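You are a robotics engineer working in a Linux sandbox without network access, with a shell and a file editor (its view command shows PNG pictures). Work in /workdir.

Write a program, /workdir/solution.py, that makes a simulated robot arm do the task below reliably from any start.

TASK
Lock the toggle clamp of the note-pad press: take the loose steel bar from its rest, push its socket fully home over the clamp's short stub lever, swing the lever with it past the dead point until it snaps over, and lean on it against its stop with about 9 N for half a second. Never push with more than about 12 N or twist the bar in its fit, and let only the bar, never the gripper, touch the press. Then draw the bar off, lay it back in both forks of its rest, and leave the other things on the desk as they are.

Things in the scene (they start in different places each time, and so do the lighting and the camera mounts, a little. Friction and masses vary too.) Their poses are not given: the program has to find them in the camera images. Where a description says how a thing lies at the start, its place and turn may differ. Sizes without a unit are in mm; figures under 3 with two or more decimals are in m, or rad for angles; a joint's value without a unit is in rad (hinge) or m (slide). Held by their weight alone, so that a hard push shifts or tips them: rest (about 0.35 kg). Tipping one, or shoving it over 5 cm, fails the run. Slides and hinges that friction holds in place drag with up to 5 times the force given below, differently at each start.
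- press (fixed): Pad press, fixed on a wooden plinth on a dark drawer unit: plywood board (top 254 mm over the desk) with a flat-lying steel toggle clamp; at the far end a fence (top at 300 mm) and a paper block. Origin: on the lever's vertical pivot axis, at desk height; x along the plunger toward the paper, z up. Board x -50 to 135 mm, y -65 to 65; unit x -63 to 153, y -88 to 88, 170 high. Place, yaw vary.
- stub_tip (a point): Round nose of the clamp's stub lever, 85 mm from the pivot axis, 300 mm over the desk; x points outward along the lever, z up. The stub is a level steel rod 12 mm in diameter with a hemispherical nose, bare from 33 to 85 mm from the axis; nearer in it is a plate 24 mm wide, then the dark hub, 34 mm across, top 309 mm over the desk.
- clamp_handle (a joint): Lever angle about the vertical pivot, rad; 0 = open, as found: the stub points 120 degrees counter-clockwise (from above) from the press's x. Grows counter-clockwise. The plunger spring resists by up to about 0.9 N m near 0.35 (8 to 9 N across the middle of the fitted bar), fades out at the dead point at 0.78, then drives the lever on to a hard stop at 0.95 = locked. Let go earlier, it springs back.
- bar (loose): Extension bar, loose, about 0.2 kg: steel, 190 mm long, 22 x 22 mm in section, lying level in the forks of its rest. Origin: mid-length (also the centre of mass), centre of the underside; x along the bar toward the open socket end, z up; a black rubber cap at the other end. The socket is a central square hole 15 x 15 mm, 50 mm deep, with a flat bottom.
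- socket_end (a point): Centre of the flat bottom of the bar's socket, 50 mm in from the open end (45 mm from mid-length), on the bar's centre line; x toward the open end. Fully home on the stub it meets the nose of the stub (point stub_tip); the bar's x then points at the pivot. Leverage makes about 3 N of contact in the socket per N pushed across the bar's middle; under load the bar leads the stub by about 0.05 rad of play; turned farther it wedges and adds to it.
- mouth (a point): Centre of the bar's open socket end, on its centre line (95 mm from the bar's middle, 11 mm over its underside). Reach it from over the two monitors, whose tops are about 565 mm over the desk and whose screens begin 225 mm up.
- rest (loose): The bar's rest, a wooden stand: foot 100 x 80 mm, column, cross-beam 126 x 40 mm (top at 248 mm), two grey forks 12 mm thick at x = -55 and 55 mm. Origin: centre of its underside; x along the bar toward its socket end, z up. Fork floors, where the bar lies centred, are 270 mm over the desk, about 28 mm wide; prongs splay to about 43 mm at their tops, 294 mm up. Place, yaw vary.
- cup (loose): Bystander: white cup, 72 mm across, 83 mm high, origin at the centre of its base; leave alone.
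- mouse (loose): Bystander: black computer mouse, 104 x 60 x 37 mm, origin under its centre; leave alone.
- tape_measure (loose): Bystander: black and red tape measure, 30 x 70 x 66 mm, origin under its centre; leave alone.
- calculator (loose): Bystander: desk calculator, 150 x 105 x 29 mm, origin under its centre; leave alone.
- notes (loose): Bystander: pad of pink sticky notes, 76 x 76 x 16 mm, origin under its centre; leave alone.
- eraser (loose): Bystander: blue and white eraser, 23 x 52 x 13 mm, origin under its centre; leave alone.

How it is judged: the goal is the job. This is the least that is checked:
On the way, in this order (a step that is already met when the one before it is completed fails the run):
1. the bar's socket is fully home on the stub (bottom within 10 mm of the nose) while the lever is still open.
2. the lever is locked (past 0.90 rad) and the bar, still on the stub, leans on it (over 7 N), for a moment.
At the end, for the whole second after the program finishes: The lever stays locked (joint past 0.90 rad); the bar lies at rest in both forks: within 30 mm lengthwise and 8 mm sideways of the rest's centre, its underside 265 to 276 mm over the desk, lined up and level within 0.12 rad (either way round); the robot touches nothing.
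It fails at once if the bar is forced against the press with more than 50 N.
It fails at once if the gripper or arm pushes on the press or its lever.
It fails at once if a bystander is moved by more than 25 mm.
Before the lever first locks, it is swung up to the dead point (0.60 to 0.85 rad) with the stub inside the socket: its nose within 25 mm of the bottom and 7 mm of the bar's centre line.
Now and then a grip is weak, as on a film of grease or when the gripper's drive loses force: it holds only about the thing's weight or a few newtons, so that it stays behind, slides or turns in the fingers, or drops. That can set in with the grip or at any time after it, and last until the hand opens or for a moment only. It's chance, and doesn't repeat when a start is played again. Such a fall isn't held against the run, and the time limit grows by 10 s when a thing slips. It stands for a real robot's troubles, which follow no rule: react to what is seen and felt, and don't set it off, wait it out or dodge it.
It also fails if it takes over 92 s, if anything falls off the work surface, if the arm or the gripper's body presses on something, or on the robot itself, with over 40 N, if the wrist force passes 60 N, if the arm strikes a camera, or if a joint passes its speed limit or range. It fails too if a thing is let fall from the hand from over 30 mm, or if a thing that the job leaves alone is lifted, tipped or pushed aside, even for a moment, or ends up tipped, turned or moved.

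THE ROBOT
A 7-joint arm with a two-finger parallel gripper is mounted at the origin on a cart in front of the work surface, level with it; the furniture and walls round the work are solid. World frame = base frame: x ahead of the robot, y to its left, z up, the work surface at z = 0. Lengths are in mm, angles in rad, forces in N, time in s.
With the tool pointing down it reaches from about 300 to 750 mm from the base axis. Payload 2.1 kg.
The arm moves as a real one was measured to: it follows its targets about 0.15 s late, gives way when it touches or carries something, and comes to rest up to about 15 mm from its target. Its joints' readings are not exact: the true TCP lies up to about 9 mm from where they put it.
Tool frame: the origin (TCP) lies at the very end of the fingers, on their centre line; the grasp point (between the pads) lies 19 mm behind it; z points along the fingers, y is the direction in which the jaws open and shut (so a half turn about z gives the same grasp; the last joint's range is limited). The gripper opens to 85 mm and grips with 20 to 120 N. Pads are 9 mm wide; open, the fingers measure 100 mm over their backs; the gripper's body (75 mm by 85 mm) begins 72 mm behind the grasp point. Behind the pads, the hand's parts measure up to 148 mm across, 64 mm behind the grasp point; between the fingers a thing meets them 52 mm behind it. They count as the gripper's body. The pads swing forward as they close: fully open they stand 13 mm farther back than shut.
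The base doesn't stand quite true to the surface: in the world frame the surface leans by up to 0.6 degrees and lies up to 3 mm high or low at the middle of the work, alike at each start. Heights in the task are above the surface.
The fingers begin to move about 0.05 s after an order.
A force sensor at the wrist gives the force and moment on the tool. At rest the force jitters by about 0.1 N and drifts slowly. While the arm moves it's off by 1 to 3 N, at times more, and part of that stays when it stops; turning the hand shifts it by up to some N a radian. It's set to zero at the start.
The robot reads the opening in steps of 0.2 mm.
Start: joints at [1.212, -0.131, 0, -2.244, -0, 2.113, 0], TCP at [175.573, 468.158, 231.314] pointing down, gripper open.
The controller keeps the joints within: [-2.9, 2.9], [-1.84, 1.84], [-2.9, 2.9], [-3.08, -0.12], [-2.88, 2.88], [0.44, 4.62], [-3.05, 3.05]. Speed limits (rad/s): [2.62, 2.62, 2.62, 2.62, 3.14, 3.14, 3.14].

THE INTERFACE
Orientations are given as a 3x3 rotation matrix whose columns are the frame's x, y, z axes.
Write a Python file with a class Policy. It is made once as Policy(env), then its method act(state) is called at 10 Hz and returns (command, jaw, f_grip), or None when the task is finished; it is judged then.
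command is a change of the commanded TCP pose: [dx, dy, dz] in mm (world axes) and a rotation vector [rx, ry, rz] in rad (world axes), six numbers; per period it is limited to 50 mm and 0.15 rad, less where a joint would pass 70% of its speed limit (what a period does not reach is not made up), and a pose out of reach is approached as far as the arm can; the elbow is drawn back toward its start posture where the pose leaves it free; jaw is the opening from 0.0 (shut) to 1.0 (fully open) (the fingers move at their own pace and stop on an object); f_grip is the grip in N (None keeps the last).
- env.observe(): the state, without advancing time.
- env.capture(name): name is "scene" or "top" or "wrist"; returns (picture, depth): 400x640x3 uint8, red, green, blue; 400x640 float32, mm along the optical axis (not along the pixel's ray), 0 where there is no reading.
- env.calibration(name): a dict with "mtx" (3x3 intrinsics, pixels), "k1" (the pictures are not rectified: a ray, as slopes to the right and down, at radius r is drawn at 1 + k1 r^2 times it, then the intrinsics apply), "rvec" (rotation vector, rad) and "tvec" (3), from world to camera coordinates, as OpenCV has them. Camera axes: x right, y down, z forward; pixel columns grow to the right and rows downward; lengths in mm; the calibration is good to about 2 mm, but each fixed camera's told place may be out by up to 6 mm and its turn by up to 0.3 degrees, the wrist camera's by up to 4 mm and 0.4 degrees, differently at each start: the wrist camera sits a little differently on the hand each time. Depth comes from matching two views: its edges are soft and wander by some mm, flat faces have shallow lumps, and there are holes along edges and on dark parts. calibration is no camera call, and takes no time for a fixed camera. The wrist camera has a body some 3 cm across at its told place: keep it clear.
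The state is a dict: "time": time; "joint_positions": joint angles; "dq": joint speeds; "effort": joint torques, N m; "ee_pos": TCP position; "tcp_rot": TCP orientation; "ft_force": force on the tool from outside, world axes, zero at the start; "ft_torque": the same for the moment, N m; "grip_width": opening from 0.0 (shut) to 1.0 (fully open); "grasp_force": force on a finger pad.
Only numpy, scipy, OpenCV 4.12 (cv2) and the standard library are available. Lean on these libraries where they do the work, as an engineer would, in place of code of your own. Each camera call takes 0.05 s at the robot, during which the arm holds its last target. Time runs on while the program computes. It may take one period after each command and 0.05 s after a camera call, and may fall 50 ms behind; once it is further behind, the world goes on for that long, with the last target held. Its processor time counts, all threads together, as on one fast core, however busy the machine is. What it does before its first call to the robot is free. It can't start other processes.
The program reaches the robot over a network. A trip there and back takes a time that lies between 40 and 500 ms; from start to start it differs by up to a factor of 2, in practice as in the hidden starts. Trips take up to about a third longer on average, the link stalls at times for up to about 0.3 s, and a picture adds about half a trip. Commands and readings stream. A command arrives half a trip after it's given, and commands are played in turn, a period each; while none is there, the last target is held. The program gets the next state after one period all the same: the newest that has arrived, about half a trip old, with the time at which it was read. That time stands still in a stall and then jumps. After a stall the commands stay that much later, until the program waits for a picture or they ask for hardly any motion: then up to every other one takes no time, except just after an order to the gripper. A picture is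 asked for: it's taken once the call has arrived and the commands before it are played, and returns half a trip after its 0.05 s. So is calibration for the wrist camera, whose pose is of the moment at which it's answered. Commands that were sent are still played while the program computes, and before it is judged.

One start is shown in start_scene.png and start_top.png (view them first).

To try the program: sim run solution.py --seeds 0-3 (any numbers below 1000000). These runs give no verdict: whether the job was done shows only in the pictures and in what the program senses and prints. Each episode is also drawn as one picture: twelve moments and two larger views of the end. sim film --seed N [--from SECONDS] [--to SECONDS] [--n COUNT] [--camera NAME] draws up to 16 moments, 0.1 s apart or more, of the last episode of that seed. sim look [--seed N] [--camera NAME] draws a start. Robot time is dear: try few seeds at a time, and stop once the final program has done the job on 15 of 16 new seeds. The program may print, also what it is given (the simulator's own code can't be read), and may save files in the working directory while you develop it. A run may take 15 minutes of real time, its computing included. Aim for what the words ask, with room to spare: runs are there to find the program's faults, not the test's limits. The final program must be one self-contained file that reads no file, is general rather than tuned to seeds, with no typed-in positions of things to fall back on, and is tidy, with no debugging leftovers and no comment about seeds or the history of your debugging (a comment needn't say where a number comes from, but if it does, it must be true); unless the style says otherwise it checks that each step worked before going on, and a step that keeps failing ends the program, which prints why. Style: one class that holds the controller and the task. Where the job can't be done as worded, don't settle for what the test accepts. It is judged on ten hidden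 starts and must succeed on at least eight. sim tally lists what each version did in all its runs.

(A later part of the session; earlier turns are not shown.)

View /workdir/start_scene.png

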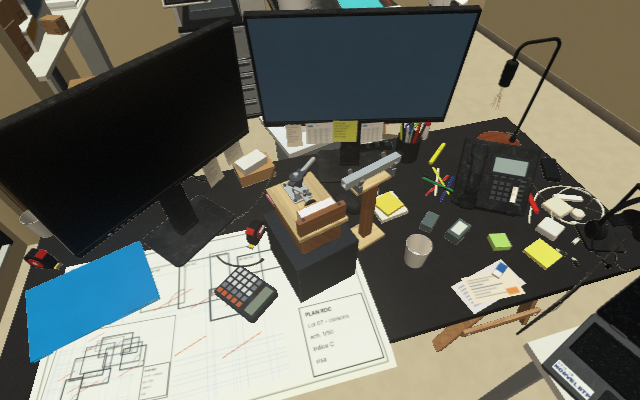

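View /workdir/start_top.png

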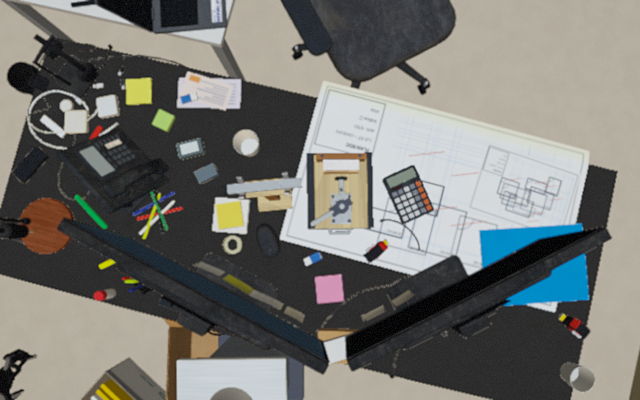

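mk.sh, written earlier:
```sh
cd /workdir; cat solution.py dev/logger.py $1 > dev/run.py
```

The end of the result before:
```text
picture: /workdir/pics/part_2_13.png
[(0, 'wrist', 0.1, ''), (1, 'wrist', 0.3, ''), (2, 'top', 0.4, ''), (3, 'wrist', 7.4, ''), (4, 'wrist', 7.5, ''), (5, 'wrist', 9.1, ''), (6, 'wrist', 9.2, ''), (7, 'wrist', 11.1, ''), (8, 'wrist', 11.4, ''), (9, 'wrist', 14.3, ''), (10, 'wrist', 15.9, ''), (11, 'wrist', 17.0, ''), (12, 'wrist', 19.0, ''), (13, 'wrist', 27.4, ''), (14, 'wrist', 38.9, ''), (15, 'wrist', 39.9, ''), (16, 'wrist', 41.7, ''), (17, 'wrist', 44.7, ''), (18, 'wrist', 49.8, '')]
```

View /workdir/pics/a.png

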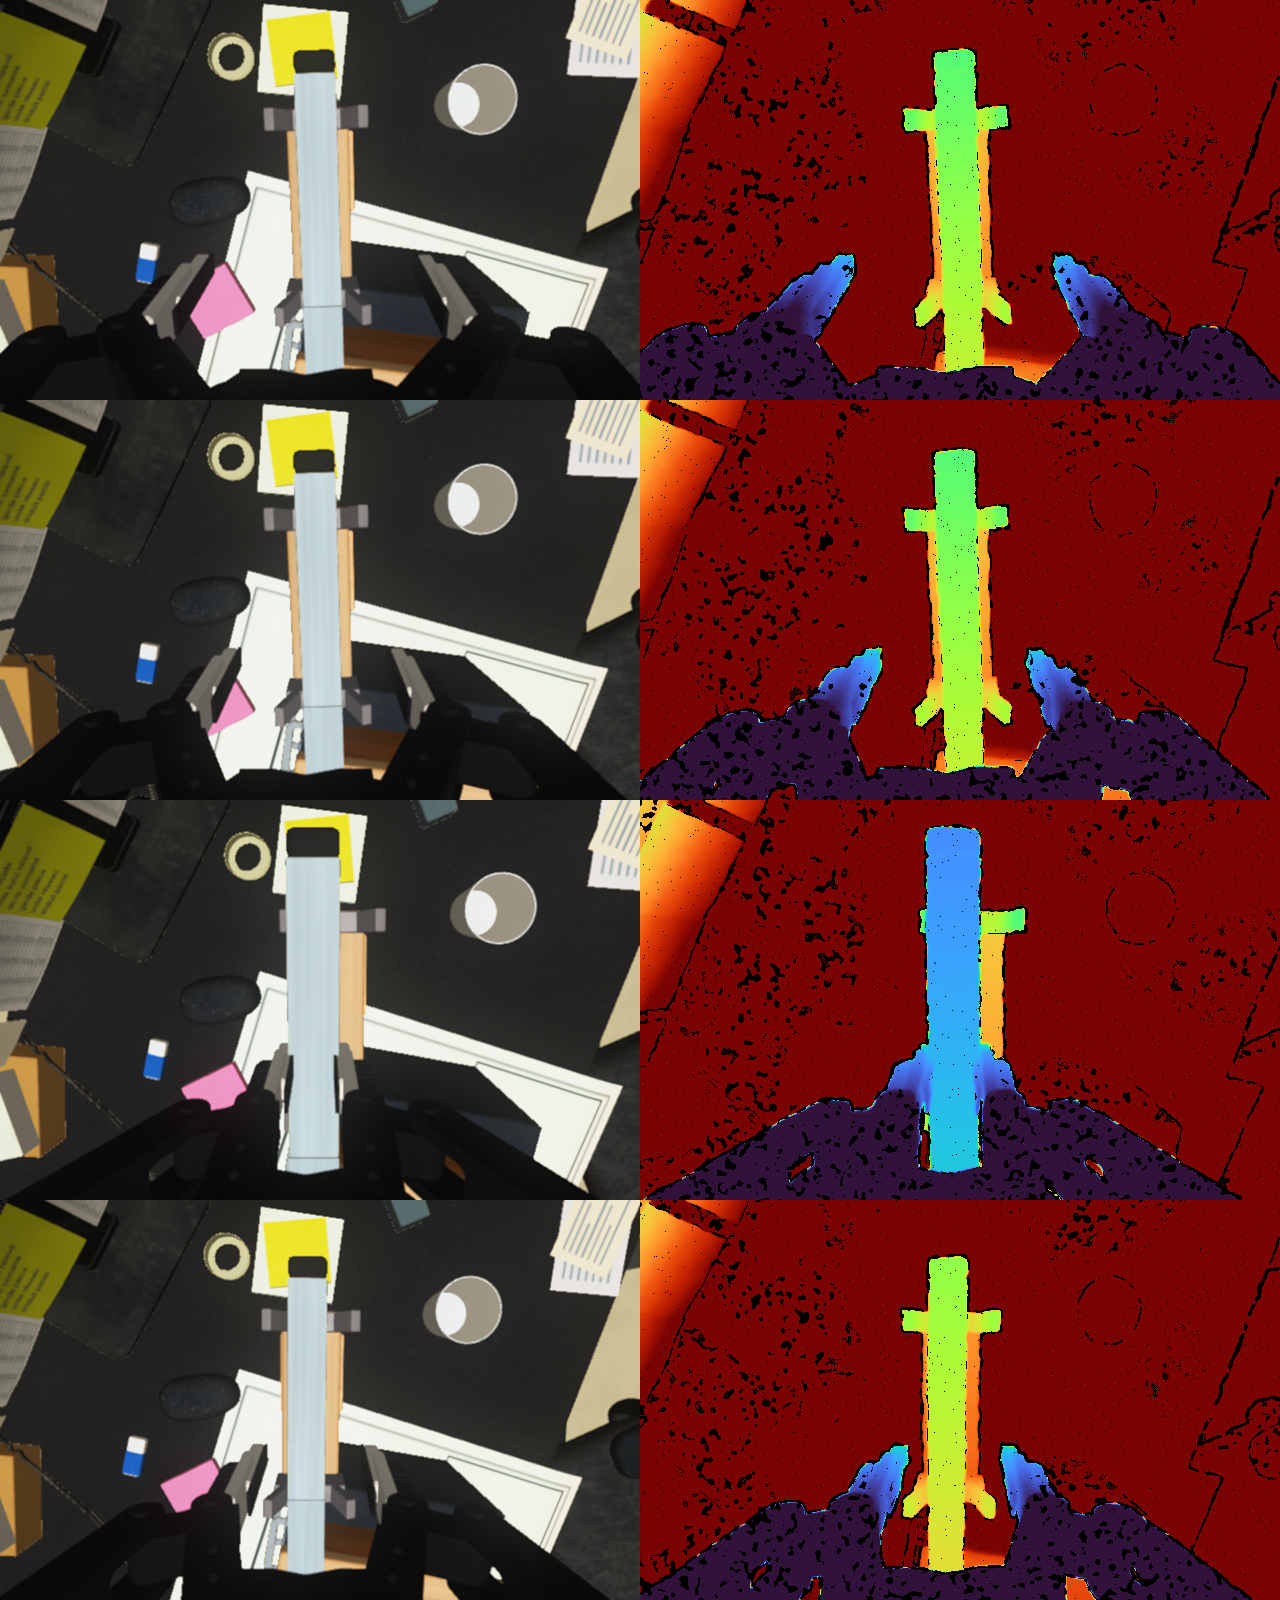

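```bash
cd /workdir; python3 - <<'E'
s=open('dev/sumr.py').read()
s=s.replace("    if O:","    if S:\n        Mz=np.array([l['M'][2] for l in S]);s+=' S %.0f'%(np.abs((-ac*51-Mz*1000)/44)+np.abs((-ac*95-Mz*1000)/44)).max()\n    if O:")
open('dev/sumr.py','w').write(s)
E
python3 dev/sumr.py 9 | cut -d'|' -f3; python3 dev/show.py 256195 28 40 | grep -E "swing" | tail -50 | sed 's/w 1[67].. gf.*//' | cut -c1-160
```

```text
 sw 8.2s pk 8.8 lean 8.2 
259450 T46 piv [ 599. -326.] 1.88 rest [ 643. -161.  281.] -1.49 clr [-21.   1.   9.]
 sw 8.0s pk 8.7 lean 8.6 
 sw 9.8s pk 9.0 lean 9.7 
 sw 8.5s pk 9.2 lean 8.7 
 sw 8.5s pk 8.5 lean 9.1 
 sw 9.7s pk 7.7 lean 8.3 
 sw 9.5s pk 7.8 lean 8.6 
 sw 10.2s pk 7.5 lean 8.6 
 30.4 swing      a 0.601 g  -0.5 m [95.50  2.70 -0.12] r [ 0.05 -0.09  2.85] F [-1.37  7.17  0.47] M [0.10 0.16 0.10] u [ 0.23 -2.00  0.06] 
 30.5 swing      a 0.619 g  -0.5 m [95.49  2.59 -0.10] r [ 0.04 -0.09  2.73] F [-1.23  7.16  0.31] M [0.08 0.19 0.12] u [ 0.25 -2.00  0.06] 
 30.6 swing      a 0.637 g  -0.5 m [95.51  2.47 -0.12] r [ 0.03 -0.08  2.60] F [-1.34  6.82  0.25] M [0.15 0.13 0.12] u [ 0.23 -2.00  0.06] 
 30.7 swing      a 0.655 g  -0.5 m [95.50  2.39 -0.12] r [ 0.01 -0.07  2.52] F [-1.35  6.62 -0.17] M [0.17 0.13 0.15] u [ 0.23 -2.00  0.06] 
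 30.8 swing      a 0.674 g  -0.5 m [95.50  2.25 -0.08] r [-0.01 -0.07  2.37] F [ 0.02  6.02 -0.49] M [0.30 0.50 0.16] u [ 0.50 -2.00  0.04] 
 30.9 swing      a 0.693 g  -0.5 m [95.45  2.15 -0.10] r [-0.04 -0.05  2.27] F [ 0.06  5.85 -0.79] M [0.27 0.26 0.18] u [ 0.51 -2.00  0.03] 
 31.0 swing      a 0.713 g  -0.4 m [95.34  2.06 -0.10] r [-0.06 -0.02  2.17] F [ 1.83  5.54 -0.59] M [0.26 0.30 0.17] u [ 0.87 -2.00  0.04] 
 31.1 swing      a 0.732 g  -0.1 m [95.13  1.97 -0.17] r [-0.07  0.02  2.07] F [ 2.10  5.19 -0.79] M [0.27 0.25 0.18] u [ 0.92 -2.00  0.03] 
 31.2 swing      a 0.752 g   0.1 m [94.92  1.87 -0.14] r [-0.09  0.05  1.97] F [ 1.40  4.92 -0.47] M [0.26 0.10 0.20] u [ 0.78 -2.00  0.03] 
 31.3 swing      a 0.771 g   0.4 m [94.61  1.81 -0.20] r [-0.10  0.10  1.91] F [ 1.09  4.46 -0.14] M [0.31 0.12 0.20] u [ 0.72 -2.00  0.03] 
 31.4 swing      a 0.792 g   0.7 m [94.24  1.66 -0.20] r [-0.13  0.16  1.75] F [ 1.09  4.18 -0.39] M [0.27 0.15 0.22] u [ 0.72 -2.00  0.01] 
 31.5 swing      a 0.814 g   1.2 m [93.76  1.37 -0.29] r [-0.19  0.24  1.44] F [0.89 3.32 0.17] M [0.31 0.14 0.18] u [ 0.68 -2.00  0.02] 
 31.6 swing      a 0.840 g   1.9 m [93.09  0.51 -0.34] r [-0.37  0.34  0.53] F [ 0.90  1.74 -0.31] M [0.47 0.23 0.10] u [ 0.68 -2.00  0.01] 
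 31.7 swing      a 0.874 g   2.9 m [92.06 -1.11 -0.42] r [-0.70  0.50 -1.17] F [ 0.53 -0.07 -0.71] M [ 0.50  0.21 -0.01] u [ 0.61 -2.00 -0.02] 
 31.8 swing      a 0.916 g   4.4 m [90.48 -3.70 -0.47] r [-1.21  0.72 -3.90] F [ 0.58 -2.39 -0.03] M [ 0.42  0.08 -0.14] u [ 0.77 -1.20 -0.06] 
 31.9 swing      a 0.936 g   5.3 m [89.62 -3.86 -0.43] r [-1.01  0.77 -4.06] F [0.22 0.14 0.07] M [0.41 0.11 0.03] u [ 0.86 -1.20 -0.08] 
 32.0 swing      a 0.942 g   5.5 m [89.41 -3.24 -0.31] r [-0.82  0.75 -3.41] F [ 0.00  0.06 -0.04] M [ 0.29  0.04 -0.03] u [ 0.82 -1.20 -0.12] 
 32.1 swing      a 0.952 g   5.8 m [89.10 -3.26 -0.08] r [-0.68  0.72 -3.43] F [ 0.00  0.30 -0.30] M [0.48 0.01 0.04] u [ 0.82 -1.20 -0.18] 
 32.2 swing      a 0.959 g   6.0 m [88.94 -3.10  0.23] r [-0.56  0.67 -3.26] F [ 0.54  1.02 -0.17] M [0.28 0.19 0.08] u [ 0.93 -1.20 -0.26] 
 32.3 swing      a 0.965 g   6.1 m [88.90 -2.96  0.44] r [-0.46  0.59 -3.11] F [ 0.49  1.44 -0.44] M [0.25 0.20 0.14] u [ 0.92 -1.20 -0.30] 
 32.4 swing      a 0.972 g   6.0 m [88.95 -2.79  0.64] r [-0.38  0.48 -2.94] F [ 0.17  1.19 -0.29] M [0.42 0.12 0.13] u [ 0.85 -1.20 -0.33] 
 32.5 swing      a 0.978 g   5.9 m [89.03 -2.58  0.77] r [-0.29  0.37 -2.71] F [-0.38  1.31 -0.26] M [0.49 0.00 0.14] u [ 0.74 -1.20 -0.33] 
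 32.6 swing      a 0.983 g   5.9 m [89.10 -2.24  0.48] r [-0.16  0.34 -2.35] F [-0.14  2.17 -0.18] M [0.39 0.15 0.14] u [ 0.79 -1.20 -0.24] 
 32.7 swing      a 0.988 g   5.6 m [89.35 -1.88  0.42] r [-0.05  0.32 -1.98] F [-0.46  2.90 -0.15] M [0.31 0.09 0.18] u [ 0.73 -1.20 -0.22] 
 32.8 swing      a 0.993 g   5.2 m [89.76 -1.51  0.21] r [ 0.08  0.30 -1.58] F [-0.60  3.24  0.34] M [0.34 0.05 0.20] u [ 0.70 -1.20 -0.15] 
 32.9 swing      a 0.998 g   4.7 m [90.26 -1.05 -0.06] r [ 0.20  0.28 -1.10] F [-0.68  3.38  0.04] M [0.41 0.07 0.21] u [ 0.60 -1.20 -0.06] 
 33.0 swing      a 1.003 g   4.3 m [90.73 -0.63 -0.29] r [ 0.34  0.26 -0.66] F [-0.62  3.46  0.18] M [0.47 0.11 0.22] u [ 0.47 -1.20  0.01] 
 33.1 swing      a 1.007 g   3.8 m [91.22 -0.10 -0.52] r [ 0.47  0.24 -0.11] F [-0.93  4.28  0.01] M [0.29 0.02 0.25] u [ 0.27 -1.20  0.09] 
 33.2 swing      a 1.012 g   3.4 m [91.60  0.39 -0.64] r [0.59 0.20 0.41] F [-0.37  4.35 -0.02] M [0.34 0.24 0.27] u [ 0.26 -1.20  0.13] 
 33.3 swing      a 1.016 g   3.0 m [91.99  0.97 -0.63] r [0.71 0.13 1.02] F [-1.01  4.28  0.27] M [0.38 0.05 0.25] u [ 0.02 -1.20  0.15] 
 33.4 swing      a 1.021 g   2.9 m [92.11  1.43 -0.68] r [0.82 0.08 1.50] F [-0.90  4.52  0.02] M [0.39 0.15 0.21] u [ 0.04 -1.20  0.18] 
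 33.5 swing      a 1.024 g   2.8 m [92.14  1.91 -0.63] r [0.92 0.03 2.01] F [-1.19  4.77 -0.14] M [0.40 0.10 0.12] u [-0.02 -1.20  0.18] 
 33.6 swing      a 1.026 g   2.8 m [92.15  2.34 -0.52] r [ 0.99 -0.01  2.46] F [-1.32  5.42 -0.20] M [0.30 0.05 0.04] u [-0.05 -1.12  0.16] 
 33.7 swing      a 1.028 g   2.8 m [92.17  2.68 -0.48] r [ 1.05 -0.05  2.82] F [-1.59  5.64 -0.39] M [ 0.32 -0.00 -0.07] u [-0.11 -1.03  0.16] 
 33.8 swing      a 1.029 g   2.8 m [92.15  2.92 -0.44] r [ 1.10 -0.08  3.08] F [-1.48  5.73 -0.43] M [ 0.37  0.05 -0.13] u [-0.09 -1.06  0.16] 
 33.9 swing      a 1.030 g   2.8 m [92.19  3.13 -0.45] r [ 1.13 -0.10  3.30] F [-1.24  6.11 -0.43] M [ 0.32  0.15 -0.17] u [-0.06 -0.85  0.17] 
 34.0 swing      a 1.031 g   2.8 m [92.18  3.25 -0.37] r [ 1.15 -0.13  3.42] F [-1.38  6.52 -0.50] M [ 0.29  0.11 -0.20] u [-0.10 -0.71  0.15] 
 34.1 swing      a 1.033 g   2.8 m [92.17  3.28 -0.39] r [ 1.17 -0.13  3.45] F [-1.29  6.62 -0.59] M [ 0.35  0.16 -0.21] u [-0.08 -0.83  0.16] 
 34.2 swing      a 1.033 g   2.7 m [92.20  3.33 -0.36] r [ 1.16 -0.14  3.51] F [-1.47  6.78 -0.57] M [ 0.34  0.13 -0.23] u [-0.12 -0.73  0.16] 
 34.3 swing      a 1.033 g   2.7 m [92.21  3.32 -0.32] r [ 1.17 -0.15  3.50] F [-1.62  7.04 -0.62] M [ 0.32  0.11 -0.21] u [-0.17 -0.57  0.15] 
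 34.4 swing      a 1.033 g   2.7 m [92.19  3.32 -0.36] r [ 1.16 -0.15  3.50] F [-1.63  7.21 -0.57] M [ 0.35  0.12 -0.20] u [-0.17 -0.60  0.16] 
 34.5 swing      a 1.033 g   2.8 m [92.17  3.26 -0.32] r [ 1.16 -0.16  3.44] F [-1.81  7.39 -0.56] M [ 0.33  0.09 -0.19] u [-0.21 -0.53  0.15] 
 34.6 swing      a 1.033 g   2.8 m [92.19  3.27 -0.35] r [ 1.15 -0.15  3.44] F [-1.79  7.58 -0.74] M [ 0.35  0.10 -0.18] u [-0.22 -0.43  0.14] 
 34.7 swing      a 1.034 g   2.7 m [92.20  3.23 -0.32] r [ 1.12 -0.15  3.40] F [-1.62  8.18 -0.74] M [ 0.31  0.10 -0.16] u [-0.23  0.09  0.14] 
 34.8 swing      a 1.035 g   2.8 m [92.16  3.15 -0.34] r [ 1.09 -0.14  3.31] F [-1.48  8.58 -0.64] M [ 0.32  0.10 -0.15] u [-0.18 -0.15  0.15] 
 34.9 swing      a 1.035 g   2.8 m [92.18  3.16 -0.32] r [ 1.04 -0.13  3.33] F [-1.52  8.56 -0.67] M [ 0.37  0.08 -0.18] u [-0.17 -0.31  0.14] 
 35.0 swing      a 1.035 g   2.8 m [92.18  3.25 -0.42] r [ 0.90 -0.05  3.42] F [-1.54  8.54 -0.50] M [ 0.39  0.09 -0.19] u [-0.20 -0.08  0.14] 
 35.1 swing      a 1.036 g   2.7 m [92.19  3.35 -0.43] r [0.71 0.04 3.53] F [-1.47  8.86 -0.01] M [ 0.33  0.11 -0.22] u [-0.21  0.20  0.12] 
 35.2 swing      a 1.036 g   2.7 m [92.24  3.46 -0.43] r [0.54 0.10 3.64] F [-1.72  8.83  0.09] M [ 0.39  0.05 -0.25] u [-0.21 -0.30  0.10] 
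 35.3 swing      a 1.036 g   2.7 m [92.22  3.49 -0.50] r [0.44 0.16 3.68] F [-1.78  8.92  0.09] M [ 0.37  0.04 -0.27] u [-0.27  0.11  0.11]
```

```bash
cd /workdir; python3 dev/sumr.py 9 | grep -o '| sw.*'
```

```text
| sw 8.2s pk 8.8 lean 8.2 |F| 8.8 ang 1.02 gap 1.5 Mz 0.28/-0.22 S 38 | off 1.4
| sw 8.0s pk 8.7 lean 8.6 |F| 9.2 ang 0.99 gap 0.0 Mz 0.35/-0.22 S 41 | off 1.6
| sw 9.8s pk 9.0 lean 9.7 |F| 12.6 ang 1.02 gap 1.7 Mz 0.51/0.17 S 47 | off 1.7
| sw 8.5s pk 9.2 lean 8.7 |F| 10.3 ang 1.02 gap 2.8 Mz 0.47/-0.13 S 46 | off 2.2
| sw 8.5s pk 8.5 lean 9.1 |F| 10.7 ang 1.02 gap 1.3 Mz 0.53/0.12 S 47 | off 1.9
| sw 9.7s pk 7.7 lean 8.3 |F| 8.5 ang 0.99 gap 5.2 Mz 0.32/-0.25 S 39 | off 2.5
| sw 9.5s pk 7.8 lean 8.6 |F| 9.1 ang 1.02 gap 4.4 Mz 0.32/-0.26 S 42 | off 1.3
| sw 10.2s pk 7.5 lean 8.6 |F| 9.1 ang 1.04 gap 6.1 Mz 0.29/-0.27 S 42 | off 1.8
```

```bash
cd /workdir; PYTHONPATH=dev python3 - <<'E'
from ed import *
between("    def turn(self","    def push_across",'''    def turn(self, advance, at_stop=False):
        """One period round the pivot. The bar is kept lightly pressed home; in yaw and, a little,
        in height it gives way, so that it is not twisted in its fit. At the stop the arm yields more
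        than it moves, so the hand is turned less there and left trailing rather than wedging."""
        keep, follow, trail = (0.5, 0.3, 0.12) if at_stop else (KEEP_FORCE, 1.0, 0.0)
        line = self.on_stub(self.angle)
        inward, _, upward = self.force @ line[:3, :3]
        height = within(line, self.bar[:3, 3])[2]
        press = 0.1 * advance + 0.2 * (inward + keep) + 0.3 * np.clip(dead_zone(self.gap + 0.5, 2.5), -5, 2)
        lift = 0.2 * dead_zone(upward, 0.7) - 0.3 * np.clip(dead_zone(height, 0.0 if self.slant else 1.5), -4, 4)
        command = self.servo(self.holding(line))
        command[:3] = line[:3, :3] @ [press, -advance, lift]
        command[5] = np.clip(dead_zone(wrap(heading(line) - heading(self.bar)), 0.08), -0.02, 0.02)
        command[5] += follow * advance / HOME_RADIUS + 0.022 * (self.moment_on_bar[2] - trail)
        return self.send(command)

''')
between("            if self.angle < OVER_ANGLE:","            leaning = leaning",'''            if self.angle < OVER_ANGLE:
                yield self.turn(np.clip(spare, -1, 2.0 if self.angle < SLOW_ANGLE else 1.0))
                continue
            lack = LEAN_FORCE - coming
            yield self.turn(np.clip(min(0.6 * lack + 0.3 * np.tanh(2 * lack), spare), -1, 1.2), at_stop=True)
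''')
rep("OVER_ANGLE = 0.88 ","SLOW_ANGLE = 0.68             # the spring fades from here on, and the loaded arm would run ahead\nOVER_ANGLE = 0.88 ")
rep("-0.8 < self.push_across()[0] - LEAN_FORCE < 1.2","-0.6 < self.push_across()[0] - LEAN_FORCE < 1.2")
rep("for _ in range(180):","for _ in range(200):")
rep("            yield self.send(twist(goal, last) + 0.15 * self.error(last))","            yield self.send(twist(goal, last) + (self.servo(last) if speed < 100 else 0.15 * self.error(last)))")
rep('''            pace = 2.2 if 6 < self.gap < SOCKET_DEPTH - 4 and not self.slant else 1.2
''','''            pace = 2.2 if 8 < self.gap < SOCKET_DEPTH - 4 and not self.slant else 1.0
            off_aim = np.abs(within(self.on_stub(angle, self.gap), self.mouth)[1:] - aim).max()
            if 0 < self.gap - SOCKET_DEPTH < 6 and off_aim > 2:
                pace = 0.3
''')
E
sh dev/mk.sh; sim run dev/run.py --seeds 18-20 | grep -v -e run$ -e drawn; python3 dev/sumr.py 3;  python3 dev/show.py - 28 44 | grep -E "swing" | tail -56 | awk 'NR%2' | sed 's/w 1[67].. gf.*//' | cut -c1-160
```

```text
seed 18: ran (54.12 s, 0.07 s of it while the program computed)
  peaks (forces smoothed over 0.04 s; joint_speed as a share of its limit): {'wrist_N': 10.37, 'joint_speed': 0.37}
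  printed:
    log 250386
    prongs [[169.0, -146.0], [165.0, -196.0], [60.0, -137.0], [55.0, -186.0]] slant 0.00 back 0.0
    Stopped at 52.8 s: the bar is stuck on the stub
seed 19: ran (49.49 s, 0.06 s of it while the program computed)
  peaks (forces smoothed over 0.04 s; joint_speed as a share of its limit): {'wrist_N': 9.23, 'joint_speed': 0.31}
  printed:
    log 260021
    prongs [[230.0, -52.0], [226.0, -102.0], [120.0, -43.0], [116.0, -92.0]] slant 0.00 back 0.0
    48.1 bar seen, off by [-0.49  -1.579 -0.085  0.     0.005 -0.002]
    Clamp locked and bar laid back at 48.1 s
seed 20: ran (60.93 s)
  peaks (forces smoothed over 0.04 s; joint_speed as a share of its limit): {'wrist_N': 9.04, 'joint_speed': 0.42}
  printed:
    log 285656
    prongs [[183.0, -117.0], [181.0, -167.0], [73.0, -113.0], [71.0, -163.0]] slant 0.00 back 0.0
    21.7 SLIP take_and_fit/settle/halt d [1.5 3.8] 0.039 w 17.6 gap 56.6
    27.8 SLIP take_and_fit/seat/push_on d [1.1 5.4] 0.052 w 16.3 gap -1.5
    59.6 bar seen, off by [-1.192 -1.913  0.283 -0.     0.005  0.009]
    Clamp locked and bar laid back at 59.6 s
260021 T48 piv [ 572. -324.] 1.88 rest [ 588. -137.  284.] -1.35 clr [-8. -4.  6.] | on: side 0.9 gap -0.0 | sw 10.5s pk 8.7 lean 8.6 |F| 9.0 ang 1.01 gap 2.7 Mz 0.35/0.08 S 33 | off 1.3
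250386 T53 piv [ 534. -331.] 1.90 rest [ 655. -170.  288.] -1.33 clr [ -9. -10. -11.] | on: side 0.7 gap -0.3 | sw 10.2s pk 8.9 lean 8.7 |F| 9.6 ang 0.99 gap 4.2 Mz 0.43/0.03 S 33 | off 9.2
285656 T59 piv [ 610. -309.] 2.01 rest [ 683. -133.  287.] -1.18 clr [-5. 24. 40.] | on: side 2.4 gap -1.3 | sw 10.9s pk 9.0 lean 8.6 |F| 9.4 ang 1.01 gap 4.8 Mz 0.34/-0.00 S 32 | off 1.5
 38.5 swing      a 0.475 g  -0.9 m [95.89  2.60  1.20] r [ 0.19 -0.24  2.73] F [-1.65  8.71  0.48] M [0.02 0.01 0.01] u [ 0.14 -1.69  0.00] 
 38.7 swing      a 0.502 g  -0.9 m [95.91  2.45  1.07] r [ 0.09 -0.17  2.58] F [-1.00  8.34  0.63] M [0.14 0.16 0.04] u [ 0.30 -2.00  0.00] 
 38.9 swing      a 0.533 g  -1.0 m [95.98  2.27  1.05] r [ 0.09 -0.11  2.38] F [-1.41  8.04  0.71] M [0.21 0.01 0.06] u [ 0.22 -2.00  0.00] 
 39.1 swing      a 0.567 g  -1.0 m [95.99  2.10  0.99] r [ 0.07 -0.08  2.21] F [-1.32  7.63  0.62] M [ 0.27 -0.04  0.09] u [ 0.24 -2.00  0.00] 
 39.3 swing      a 0.603 g  -1.0 m [96.01  1.99  0.96] r [ 0.04 -0.08  2.09] F [-1.02  7.27  1.01] M [ 0.29 -0.06  0.12] u [ 0.30 -2.00  0.06] 
 39.5 swing      a 0.641 g  -1.0 m [96.02  1.79  0.89] r [-0.03 -0.05  1.88] F [-0.90  7.16  0.56] M [ 0.23 -0.10  0.16] u [ 0.32 -2.00  0.00] 
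 39.7 swing      a 0.680 g  -1.1 m [96.06  1.65  0.88] r [-0.08 -0.03  1.73] F [-0.42  7.00  0.37] M [ 0.15 -0.12  0.19] u [ 0.32 -1.00  0.00] 
 39.9 swing      a 0.721 g  -0.9 m [95.85  1.44  0.82] r [-0.12  0.03  1.52] F [0.67 6.32 0.35] M [ 0.13 -0.10  0.23] u [ 0.53 -1.00  0.00] 
 40.1 swing      a 0.749 g  -0.6 m [95.61  1.47  0.85] r [-0.19  0.08  1.55] F [0.73 5.54 0.01] M [ 0.13 -0.04  0.20] u [ 0.55 -1.00  0.00] 
 40.3 swing      a 0.774 g  -0.3 m [95.25  1.44  0.78] r [-0.28  0.16  1.52] F [0.90 4.49 0.24] M [0.24 0.03 0.18] u [ 0.58 -1.00  0.00] 
 40.5 swing      a 0.798 g   0.2 m [94.82  1.48  0.77] r [-0.22  0.22  1.56] F [0.51 4.09 0.54] M [0.19 0.01 0.18] u [ 0.50 -1.00  0.00] 
 40.7 swing      a 0.822 g   0.7 m [94.31  1.43  0.76] r [-0.17  0.28  1.50] F [-0.28  3.23  0.13] M [ 0.26 -0.17  0.15] u [ 0.34 -1.00  0.00] 
 40.9 swing      a 0.848 g   1.3 m [93.65  1.07  0.69] r [-0.22  0.38  1.13] F [-0.09  2.56  0.25] M [ 0.14 -0.10  0.11] u [ 0.38 -1.00  0.00] 
 41.1 swing      a 0.884 g   2.5 m [92.55 -0.45  0.59] r [-0.47  0.54 -0.47] F [-0.83  0.52  0.20] M [ 0.23 -0.25 -0.01] u [ 0.19 -1.20  0.00] 
 41.3 swing      a 0.926 g   4.0 m [90.92 -2.93  0.52] r [-0.77  0.73 -3.08] F [-0.37  0.31  0.13] M [ 0.20 -0.11 -0.01] u [ 0.75 -1.20  0.00] 
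 41.5 swing      a 0.935 g   4.5 m [90.49 -3.18  0.49] r [-0.65  0.75 -3.35] F [-0.34  0.98 -0.20] M [ 0.06 -0.08  0.02] u [ 0.75 -1.20  0.00] 
 41.7 swing      a 0.945 g   4.8 m [90.15 -3.52  0.54] r [-0.56  0.71 -3.71] F [-0.08  2.32 -0.47] M [ 0.18 -0.03  0.18] u [ 0.80 -1.20  0.00] 
 41.9 swing      a 0.955 g   4.8 m [90.18 -3.58  0.75] r [-0.46  0.57 -3.77] F [ 0.02  3.50 -0.57] M [0.21 0.02 0.29] u [ 0.82 -1.20  0.00] 
 42.1 swing      a 0.964 g   4.6 m [90.31 -3.31  1.07] r [-0.17  0.34 -3.49] F [-0.37  4.25 -1.18] M [0.21 0.00 0.31] u [ 0.75 -1.20 -0.10] 
 42.3 swing      a 0.970 g   4.6 m [90.41 -2.80  1.08] r [ 0.37  0.11 -2.95] F [-1.31  4.72 -0.55] M [ 0.29 -0.17  0.27] u [ 0.56 -1.20  0.00] 
 42.5 swing      a 0.977 g   4.4 m [90.61 -2.19  1.04] r [ 0.61  0.01 -2.31] F [-0.72  5.69 -0.20] M [0.16 0.08 0.33] u [ 0.66 -1.01  0.00] 
 42.7 swing      a 0.982 g   3.3 m [91.69 -1.49  1.02] r [ 0.75 -0.07 -1.57] F [-1.49  5.88 -0.07] M [ 0.21 -0.13  0.32] u [ 0.30 -1.04  0.00] 
 42.9 swing      a 0.988 g   2.0 m [92.95 -0.86  1.06] r [ 0.87 -0.17 -0.91] F [-1.47  6.23  0.08] M [ 0.18 -0.12  0.33] u [-0.08 -0.98  0.00] 
 43.1 swing      a 0.993 g   1.3 m [93.69 -0.19  1.03] r [ 0.99 -0.24 -0.20] F [-1.32  6.14  0.15] M [ 0.20 -0.06  0.32] u [-0.08 -0.88  0.00] 
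 43.3 swing      a 0.997 g   1.1 m [93.87  0.47  1.08] r [ 1.11 -0.32  0.50] F [-1.64  6.13 -0.11] M [ 0.22 -0.13  0.34] u [-0.14 -0.86  0.00] 
 43.5 swing      a 1.002 g   1.0 m [93.98  1.05  1.13] r [ 1.22 -0.42  1.11] F [-1.67  6.18  0.25] M [ 0.25 -0.13  0.27] u [-0.15 -0.85  0.00] 
 43.7 swing      a 1.005 g   1.0 m [93.99  1.55  1.15] r [ 1.22 -0.43  1.63] F [-1.55  6.85  0.34] M [ 0.25 -0.15  0.18] u [-0.16 -0.47  0.00] 
 43.9 swing      a 1.008 g   1.0 m [93.94  1.77  1.12] r [ 1.14 -0.40  1.86] F [-0.90  8.01  0.26] M [ 0.22 -0.06  0.13] u [-0.07 -0.06  0.00]
```

```bash
cd /workdir; ls -t pics | head -4; python3 dev/show.py 250386 | tail -12; python3 dev/show.py 250386 39 48 3 | sed 's/w 1[67].. gf.*//' | cut -c1-160; cp $(ls -t pics/film_*_18.png | head -1) pics/b.png
```

View /workdir/pics/b.png

```text
film_26_20.png
film_26_19.png
film_26_18.png
a.png
 19.9 take_and_fit/take/wait                               n= 1 maxF  1.8 Mz 0.15 clr [ 23 150 217]
 20.0 take_and_fit/move                                    n=21 maxF  3.0 Mz 0.18 clr [ 7  9 37]
 22.2 take_and_fit/settle                                  n= 6 maxF  3.3 Mz 0.16 clr [-8 -2 37]
 22.8 take_and_fit/settle/halt                             n= 4 maxF  2.8 Mz 0.15 clr [-6  0 41]
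 23.2 take_and_fit/seat/push_on/settle                     n= 9 maxF  2.6 Mz 0.16 clr [-6  3 45]
 24.2 take_and_fit/seat/push_on/settle/halt                n= 2 maxF  2.3 Mz 0.15 clr [-4  4 44]
 24.4 take_and_fit/seat/push_on                            n=50 maxF  3.1 Mz 0.03 clr [-3  5 45]
 29.4 lock/swing                                           n=102 maxF  9.6 Mz 0.43 clr [ 1 18 36]
 39.7 lock/ease_to                                         n=17 maxF  9.5 Mz 0.26 clr [ 0 18 37]
 41.4 lock/ease_to/halt                                    n= 2 maxF  1.5 Mz 0.15 clr [ 1 18 37]
 41.6 draw_off/slide_off                                   n=109 maxF  9.2 Mz 0.20 clr [ -9 -10 -11]
 52.8 end                                                  n= 1 maxF  7.8 Mz 0.14 clr [ -7  -9 -10]
 39.0 swing      a 0.990 g   2.5 m [92.31  5.35 -1.16] r [0.64 0.14 5.63] F [-2.51  8.03  0.77] M [ 0.29 -0.12  0.02] u [-0.24  0.05  0.01] 
 39.3 swing      a 0.991 g   2.6 m [92.30  5.40 -1.20] r [0.43 0.21 5.68] F [-2.58  8.62  0.85] M [ 0.31 -0.12  0.03] u [-0.25  0.00  0.03] 
 39.6 swing      a 0.992 g   2.5 m [92.31  5.39 -1.19] r [0.33 0.24 5.67] F [-2.66  9.22  0.90] M [ 0.25 -0.14  0.03] u [-0.30  0.30  0.04] 
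 39.9 ease_to    a 0.992 g   2.5 m [92.32  5.49 -1.22] r [0.25 0.28 5.79] F [-3.16  8.27  1.07] M [ 0.34 -0.13 -0.02] u [-0.57  2.53  0.06] 
 40.2 ease_to    a 0.984 g   2.4 m [92.46  4.86 -1.28] r [-0.84  0.57  5.12] F [-3.56  5.06  0.24] M [ 0.36 -0.12  0.18] u [-0.74  2.53  0.01] 
 40.5 ease_to    a 0.969 g   1.0 m [93.94  3.60  0.32] r [-1.69  0.03  3.79] F [-0.86  3.11 -0.39] M [ 0.23 -0.12  0.24] u [-0.15  1.71 -0.37] 
 40.8 ease_to    a 0.955 g   1.3 m [93.68  1.74  0.52] r [-2.23 -0.20  1.83] F [-0.75  2.13 -0.16] M [ 0.43 -0.11  0.18] u [-0.17  0.97 -0.21] 
 41.1 ease_to    a 0.948 g   1.4 m [93.62  0.69  0.43] r [-2.10 -0.30  0.72] F [-0.59  1.81  0.08] M [ 0.44 -0.08  0.16] u [-0.14  0.48 -0.11] 
 41.4 halt       a 0.944 g   1.5 m [93.53  0.05  0.47] r [-1.00 -0.62  0.05] F [-0.59  1.39  0.00] M [ 0.39 -0.08  0.15] u [0.00 0.00 0.00] 
 41.9 slide_off  a 0.943 g   1.6 m [93.40 -0.12  0.56] r [-0.67 -0.72 -0.13] F [-0.50  1.13 -0.01] M [ 0.39 -0.08  0.14] u [-2.50  0.18 -0.01] 
 42.2 slide_off  a 0.943 g   2.4 m [92.58 -0.33 -0.19] r [-0.43 -0.63 -0.35] F [0.15 1.55 0.24] M [ 0.35 -0.12  0.20] u [-2.50  0.14  0.41] 
 42.5 slide_off  a 0.941 g   7.7 m [87.26 -0.52 -0.33] r [-0.35 -0.50 -0.55] F [ 0.21  1.38 -0.04] M [ 0.37 -0.07  0.20] u [-2.19 -0.01  0.05] 
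 42.9 slide_off  a 0.944 g  15.4 m [79.60 -0.17  0.79] r [-0.21 -0.52 -0.18] F [-0.13  1.03  0.38] M [ 0.34 -0.14  0.14] u [-2.50  0.16  0.00] 
 43.2 slide_off  a 0.946 g  19.2 m [75.85  0.13 -0.71] r [ 0.03 -0.08  0.14] F [0.28 0.43 0.04] M [ 0.35 -0.02  0.09] u [-2.50  0.24  0.35] 
 43.5 slide_off  a 0.946 g  26.9 m [68.07  0.20  0.38] r [0.13 0.04 0.21] F [ 0.22 -0.24  0.07] M [0.30 0.02 0.02] u [-2.50  0.18 -0.30] 
 43.8 slide_off  a 0.940 g  35.4 m [59.62  0.80  0.20] r [0.24 0.18 0.84] F [-0.07 -0.56 -0.02] M [ 0.36 -0.07  0.02] u [-2.50 -0.30  0.02] 
 44.1 slide_off  a 0.937 g  43.5 m [51.47  1.19 -0.43] r [0.39 0.36 1.25] F [ 0.08 -0.47  0.32] M [ 0.35 -0.03  0.02] u [-2.50 -0.29 -0.04] 
 44.4 slide_off  a 0.941 g  47.5 m [47.54  0.86  3.02] r [ 0.30 -0.09  0.90] F [-0.60 -0.36 -0.29] M [ 0.31 -0.04  0.04] u [-2.50 -0.10 -0.90] 
 44.7 slide_off  a 0.942 g  50.5 m [44.60  0.64  5.18] r [ 0.29 -0.18  0.67] F [ 4.12 -0.25 -1.06] M [ 0.30 -0.27 -0.03] u [-1.94 -0.00  0.66] 
 45.0 slide_off  a 0.942 g  51.0 m [44.12  0.71  6.20] r [ 0.22 -0.39  0.75] F [ 8.14 -0.31 -1.94] M [ 0.20 -0.31 -0.01] u [ 0.07 -0.14 -0.05] 
 45.3 slide_off  a 0.942 g  51.0 m [44.12  0.70  6.27] r [ 0.22 -0.41  0.74] F [ 8.37 -0.37 -1.98] M [ 0.21 -0.27 -0.01] u [ 0.18 -0.13 -0.25] 
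 45.6 slide_off  a 0.942 g  51.0 m [44.09  0.72  6.23] r [ 0.22 -0.40  0.76] F [ 8.34 -0.43 -1.98] M [ 0.23 -0.31 -0.01] u [ 0.16 -0.12 -0.30] 
 45.9 slide_off  a 0.942 g  51.0 m [44.08  0.72  6.23] r [ 0.22 -0.40  0.76] F [ 8.28 -0.52 -2.01] M [ 0.24 -0.34 -0.00] u [ 0.13 -0.14 -0.32] 
 46.2 slide_off  a 0.942 g  51.0 m [44.10  0.71  6.26] r [ 0.22 -0.41  0.75] F [ 8.34 -0.49 -1.98] M [ 0.23 -0.34 -0.01] u [ 0.17 -0.13 -0.31] 
 46.5 slide_off  a 0.942 g  51.0 m [44.09  0.73  6.15] r [ 0.23 -0.38  0.76] F [ 8.42 -0.40 -1.90] M [ 0.20 -0.32 -0.01] u [ 0.21 -0.13 -0.30] 
 46.8 slide_off  a 0.942 g  51.0 m [44.13  0.75  6.16] r [ 0.21 -0.39  0.79] F [ 8.64 -0.25 -1.98] M [ 0.19 -0.29 -0.02] u [ 0.31 -0.15 -0.35] 
 47.1 slide_off  a 0.942 g  51.0 m [44.07  0.72  6.02] r [ 0.20 -0.35  0.75] F [ 8.96 -0.02 -1.94] M [ 0.16 -0.26 -0.04] u [ 0.48 -0.14 -0.32] 
 47.4 slide_off  a 0.942 g  51.0 m [44.07  0.69  5.94] r [ 0.17 -0.33  0.72] F [ 8.90 -0.08 -1.87] M [ 0.20 -0.30 -0.04] u [ 0.45 -0.13 -0.33] 
 47.7 slide_off  a 0.942 g  50.8 m [44.23  0.81  5.58] r [ 0.07 -0.23  0.85] F [ 7.04  0.22 -1.70] M [ 0.19 -0.29 -0.06] u [-0.48 -0.10 -0.36] 
 48.0 slide_off  a 0.942 g  50.8 m [44.26  0.84  5.40] r [ 0.01 -0.18  0.89] F [ 6.87  0.36 -1.49] M [ 0.23 -0.24 -0.08] u [-0.56 -0.13 -0.34]
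```

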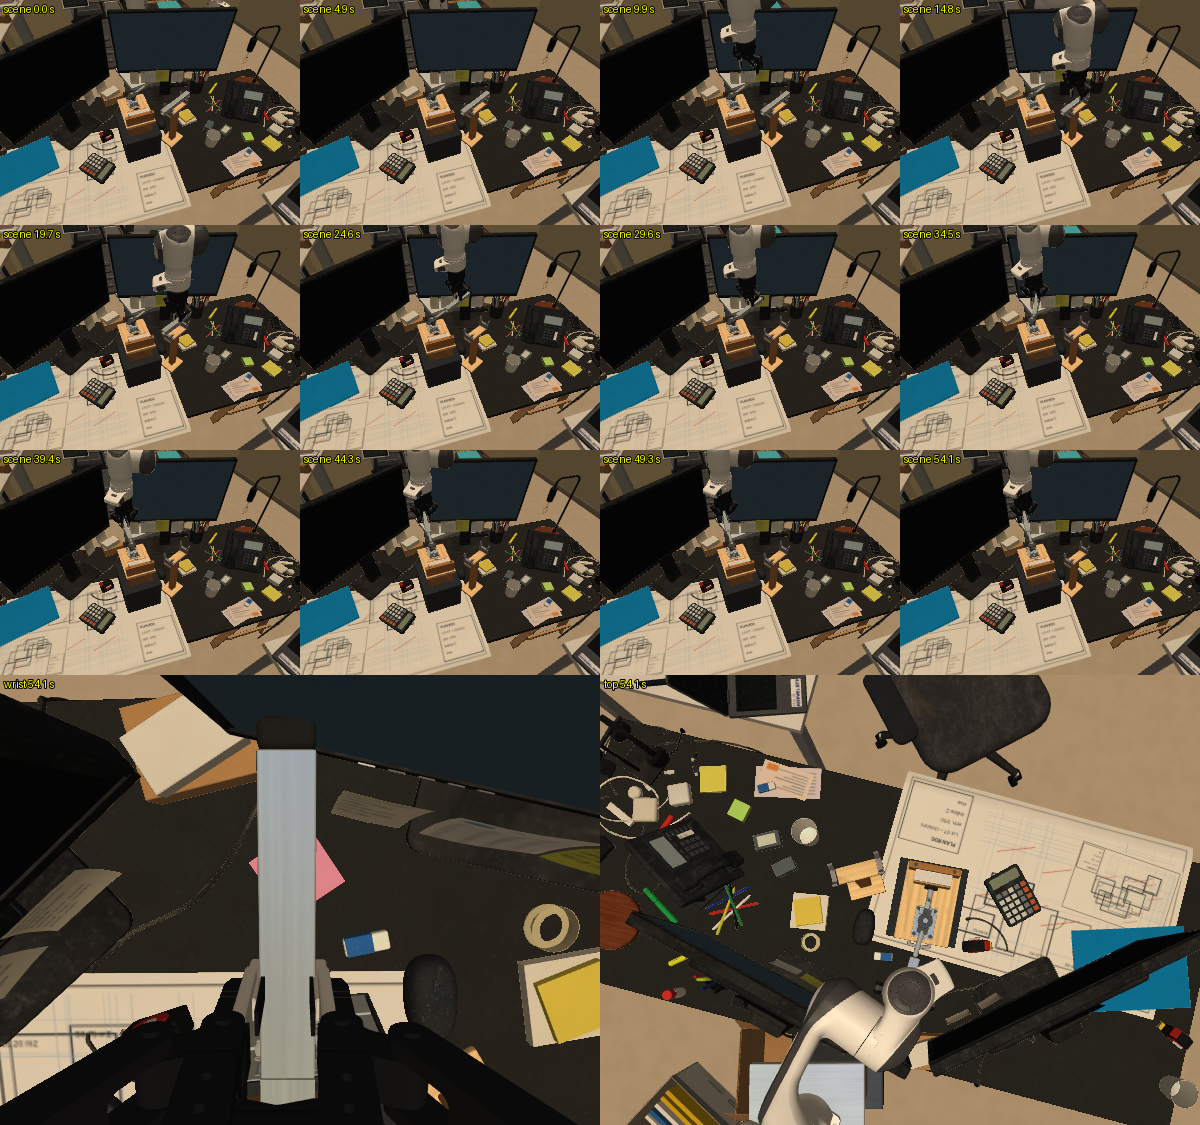

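```bash
cd /workdir/dev; cat > mo.py <<'E'
from u import *
from kin import *
np.set_printoptions(precision=1,suppress=True,linewidth=200)
for k in range(4):
    d=pickle.load(open(f'../data/g{k}.pkl','rb'));im,dep,cal=d['scene'];P=cloud(dep,cal)[dep>0]
    for side,(lo,hi) in (('L',(-240,150)),('R',(-750,-380))):
        s=side
        for z in (260,300,400,500,545):
            Q=P[(abs(P[:,2]-z)<10)&(P[:,1]>lo)&(P[:,1]<hi)&(P[:,0]<530)&(P[:,0]>230)]
            for i in range(5):
                c=np.polyfit(Q[:,1]+300,Q[:,0],1);r=Q[:,0]-np.polyval(c,Q[:,1]+300);Q=Q[abs(r)<1.8*r.std()]
            s+=' z%d: %.3f %.0f |'%(z,*c)
        print(s)
    im,dep,cal=d['top'];P=cloud(dep,cal)[dep>0];Q=P[(P[:,2]>540)&(P[:,0]>200)]
    print('  top', [(y,int(Q[abs(Q[:,1]-y)<4,0].max(initial=0))) for y in range(-400,-180,15)])
L=pickle.load(open('../data/r250386.pkl','rb'))['log']
for l in L:
    if 43.8<l['st']['time']<45.2: print(l['lr'][1].round(1),clear2(l['st']['joint_positions']),l['st']['effort'],l['st']['ee_pos'])
E
python3 mo.py
```

```text
L z260: 0.548 225 | z300: 0.541 230 | z400: 0.554 237 | z500: 0.551 247 | z545: 0.559 250 |
R z260: -0.470 236 | z300: -0.468 240 | z400: -0.468 246 | z500: -0.469 253 | z545: -0.468 255 |
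  top [(-400, 307), (-385, 302), (-370, 295), (-355, 290), (-340, 283), (-325, 274), (-310, 0), (-295, 0), (-280, 270), (-265, 279), (-250, 287), (-235, 295), (-220, 305), (-205, 312), (-190, 318)]
L z260: 0.550 231 | z300: 0.553 234 | z400: 0.552 243 | z500: 0.546 254 | z545: 0.554 256 |
R z260: -0.464 239 | z300: -0.468 240 | z400: -0.468 248 | z500: -0.469 254 | z545: -0.469 258 |
  top [(-400, 303), (-385, 298), (-370, 292), (-355, 283), (-340, 275), (-325, 264), (-310, 0), (-295, 0), (-280, 270), (-265, 279), (-250, 287), (-235, 296), (-220, 304), (-205, 311), (-190, 320)]
L z260: 0.554 231 | z300: 0.553 235 | z400: 0.550 246 | z500: 0.549 256 | z545: 0.547 260 |
R z260: -0.466 240 | z300: -0.470 241 | z400: -0.467 249 | z500: -0.470 255 | z545: -0.474 257 |
  top [(-400, 306), (-385, 299), (-370, 293), (-355, 285), (-340, 277), (-325, 271), (-310, 0), (-295, 0), (-280, 0), (-265, 272), (-250, 280), (-235, 287), (-220, 294), (-205, 301), (-190, 309)]
L z260: 0.562 222 | z300: 0.552 228 | z400: 0.562 237 | z500: 0.558 248 | z545: 0.562 251 |
R z260: -0.462 235 | z300: -0.469 236 | z400: -0.463 245 | z500: -0.462 253 | z545: -0.464 255 |
  top [(-400, 309), (-385, 302), (-370, 295), (-355, 285), (-340, 279), (-325, 275), (-310, 0), (-295, 0), (-280, 269), (-265, 274), (-250, 285), (-235, 296), (-220, 304), (-205, 311), (-190, 319)]
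38.1 [-7. -7.  3.] [ -0.9 -28.   -0.8  24.4   0.8   1.6  -0.5] [ 375.3 -280.8  293.7]
40.8 [-8. -8.  1.] [ -1.  -27.7  -0.8  24.4   0.7   1.7  -0.5] [ 372.7 -279.9  293.5]
43.5 [ -9. -10.  -2.] [ -0.9 -27.4  -0.8  24.4   0.6   1.7  -0.5] [ 370.1 -279.1  293.5]
45.5 [ -9. -10.  -4.] [ -1.  -26.9  -0.9  23.3   0.6   1.5  -0.5] [ 368.1 -278.8  294.4]
46.4 [ -8. -10.  -6.] [ -1.2 -26.6  -1.   22.6   0.5   1.4  -0.5] [ 367.3 -278.8  295.8]
47.5 [ -8. -10.  -7.] [ -1.3 -26.7  -1.2  22.    0.4   1.4  -0.5] [ 366.2 -278.6  296.6]
48.4 [ -7. -10.  -8.] [ -1.5 -26.4  -1.3  21.1   0.4   1.2  -0.5] [ 365.3 -278.4  297.1]
49.5 [-7. -9. -9.] [ -1.6 -26.   -1.3  20.3   0.3   1.2  -0.5] [ 364.3 -278.2  297.7]
50.5 [ -7.  -9. -10.] [ -1.7 -25.4  -1.5  19.2   0.2   0.9  -0.5] [ 363.3 -278.   298.7]
50.9 [ -6.  -9. -11.] [ -2.1 -25.3  -1.7  18.2   0.1   0.7  -0.5] [ 363.  -277.8  299.2]
51.0 [ -6.  -9. -11.] [ -2.3 -25.8  -1.9  18.    0.    0.6  -0.5] [ 362.9 -277.8  299.4]
51.0 [ -6.  -9. -11.] [ -2.4 -25.6  -1.9  17.8  -0.    0.5  -0.5] [ 362.9 -277.8  299.5]
51.0 [ -6.  -9. -11.] [ -2.4 -25.4  -1.8  17.5  -0.1   0.5  -0.5] [ 362.9 -277.8  299.5]
51.0 [ -6.  -9. -11.] [ -2.4 -25.2  -1.7  17.5  -0.1   0.4  -0.5] [ 362.9 -277.8  299.5]
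```

```bash
cd /workdir/dev; cat > k6.py <<'E'
import sys;sys.path.insert(0,'..')
from solution import *
from kin import ik,clear2
qs=np.array([-0.34,0.42,-0.13,-1.08,0.17,1.37,0.79])
def screen(P):
    l=(P[0]-231-.552*(P[1]+300)-.087*(P[2]-300))/1.142;r=(P[0]-239+.468*(P[1]+300)-.07*(P[2]-300))/1.104
    return min(l,r)
def bar(lever,a,gap,sl,yaw=0):
    span=max(44-max(gap,0),1e-3);k=min(1,.9*3/span/max(sl,1e-6)) ;k2=min(1,.9*3/span/max(abs(yaw),1e-6))
    return lever@pose(yaw=a)@pose((79,0,0),np.pi+yaw*k2,sl*k)@pose((-51-gap,0,0))
def ev(lever,t,poses):
    o=[];q=qs
    for B in poses:
        G=B@pose((0,0,-11),pitch=t,roll=np.pi);q=ik(G[:3,3],G[:3,:3],q,0,n=40);c=clear2(q)
        o.append([c[0]+18,c[1]+10,min(screen((B@[-95,s,z,1])) for s in(-11,11) for z in(-11,11))])
    return np.min(o,0).astype(int).tolist()
if __name__=='__main__':
  for x,y,h in [(534,-331,1.9),(530,-290,1.87),(530,-290,2.12),(530,-375,1.87),(530,-375,2.12),(560,-290,1.87),(560,-290,2.12),(600,-330,2),(645,-375,1.87),(645,-375,2.12)]:
    lv=pose((x,y,300),h);print(x,y,h)
    for t in (.13,.2):
        print('  t',t,'in',[ev(lv,t,[bar(lv,0,g,sl) for g in(60,45,35,28,20,10,0)]) for sl in(0,.2)],'swing',ev(lv,t,[bar(lv,a,0,0) for a in np.linspace(0,1.03,8)]),
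          'off',[ev(lv,t,[bar(lv,.95,g,sl,yw) for g in(20,28,34,38,42,48,55)]) for sl,yw in((0,0),(.2,0),(.35,0),(.2,.2),(.2,-.2))])
E
python3 k6.py
```

```text
534 -331 1.9
  t 0.13 in [[15, 21, 61], [35, 61, 60]] swing [21, 37, 54] off [[5, -3, 3], [31, 57, 3], [31, 57, 8], [29, 57, 13], [33, 56, 1]]
  t 0.2 in [[22, 37, 61], [39, 71, 60]] swing [26, 57, 54] off [[12, 13, 3], [35, 67, 3], [35, 67, 8], [31, 67, 13], [37, 68, 1]]
530 -290 1.87
  t 0.13 in [[8, 3, 43], [30, 46, 43]] swing [13, 21, 30] off [[-2, -11, -21], [25, 39, -20], [25, 39, -16], [22, 36, -11], [28, 39, -22]]
  t 0.2 in [[15, 18, 43], [34, 55, 43]] swing [20, 41, 30] off [[4, -2, -21], [30, 56, -20], [30, 58, -16], [27, 50, -11], [33, 56, -22]]
530 -290 2.12
  t 0.13 in [[2, -9, 2], [28, 38, 3]] swing [13, 21, 30] off [[-3, -10, -2], [21, 41, -2], [21, 42, 1], [17, 37, 3], [24, 44, -13]]
  t 0.2 in [[11, 3, 2], [34, 50, 3]] swing [17, 41, 30] off [[2, 2, -2], [23, 54, -2], [23, 58, 1], [17, 48, 3], [27, 60, -13]]
530 -375 1.87
  t 0.13 in [[22, 41, 84], [39, 73, 84]] swing [27, 31, 49] off [[11, 7, 19], [35, 41, 20], [35, 41, 23], [33, 41, -2], [38, 42, 18]]
  t 0.2 in [[28, 51, 84], [41, 83, 84]] swing [31, 41, 49] off [[18, 25, 19], [38, 53, 20], [38, 53, 23], [35, 53, -2], [40, 52, 18]]
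530 -375 2.12
  t 0.13 in [[16, 18, 44], [38, 65, 44]] swing [26, 23, 21] off [[13, -4, -18], [32, 33, -18], [32, 33, -14], [28, 33, -32], [34, 34, 2]]
  t 0.2 in [[24, 32, 44], [42, 80, 44]] swing [28, 36, 21] off [[16, 6, -18], [32, 46, -18], [32, 46, -14], [26, 46, -32], [36, 47, 2]]
560 -290 1.87
  t 0.13 in [[16, 24, 69], [35, 73, 69]] swing [21, 44, 57] off [[5, -1, 5], [32, 60, 5], [32, 62, 9], [30, 56, 14], [35, 62, 3]]
  t 0.2 in [[23, 40, 69], [38, 82, 69]] swing [27, 65, 57] off [[12, 17, 5], [36, 77, 5], [36, 81, 9], [34, 72, 14], [39, 79, 3]]
560 -290 2.12
  t 0.13 in [[10, 7, 29], [34, 63, 29]] swing [21, 44, 57] off [[5, 6, 23], [28, 62, 23], [28, 65, 27], [25, 59, 31], [31, 66, 12]]
  t 0.2 in [[19, 24, 29], [39, 75, 29]] swing [24, 65, 57] off [[10, 24, 23], [30, 77, 23], [30, 82, 27], [25, 71, 31], [34, 83, 12]]
600 -330 2
  t 0.13 in [[28, 62, 101], [41, 116, 101]] swing [33, 79, 111] off [[22, 46, 66], [41, 88, 67], [41, 88, 71], [39, 87, 62], [42, 88, 61]]
  t 0.2 in [[34, 82, 101], [41, 127, 101]] swing [36, 89, 111] off [[27, 67, 66], [41, 99, 67], [36, 99, 71], [37, 100, 62], [43, 99, 61]]
645 -375 1.87
  t 0.13 in [[31, 132, 185], [29, 151, 185]] swing [31, 99, 153] off [[35, 75, 120], [40, 109, 120], [12, 109, 125], [38, 109, 102], [40, 109, 119]]
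  t 0.2 in [[27, 151, 185], [22, 150, 185]] swing [27, 110, 153] off [[38, 85, 120], [30, 120, 120], [-36, 120, 125], [28, 121, 102], [30, 120, 119]]
645 -375 2.12
  t 0.13 in [[36, 115, 144], [34, 139, 144]] swing [34, 92, 126] off [[35, 61, 85], [34, 101, 85], [7, 101, 89], [31, 101, 72], [37, 102, 106]]
  t 0.2 in [[32, 135, 144], [28, 142, 144]] swing [30, 103, 126] off [[35, 73, 85], [23, 115, 85], [-29, 115, 89], [22, 115, 72], [25, 115, 106]]
```

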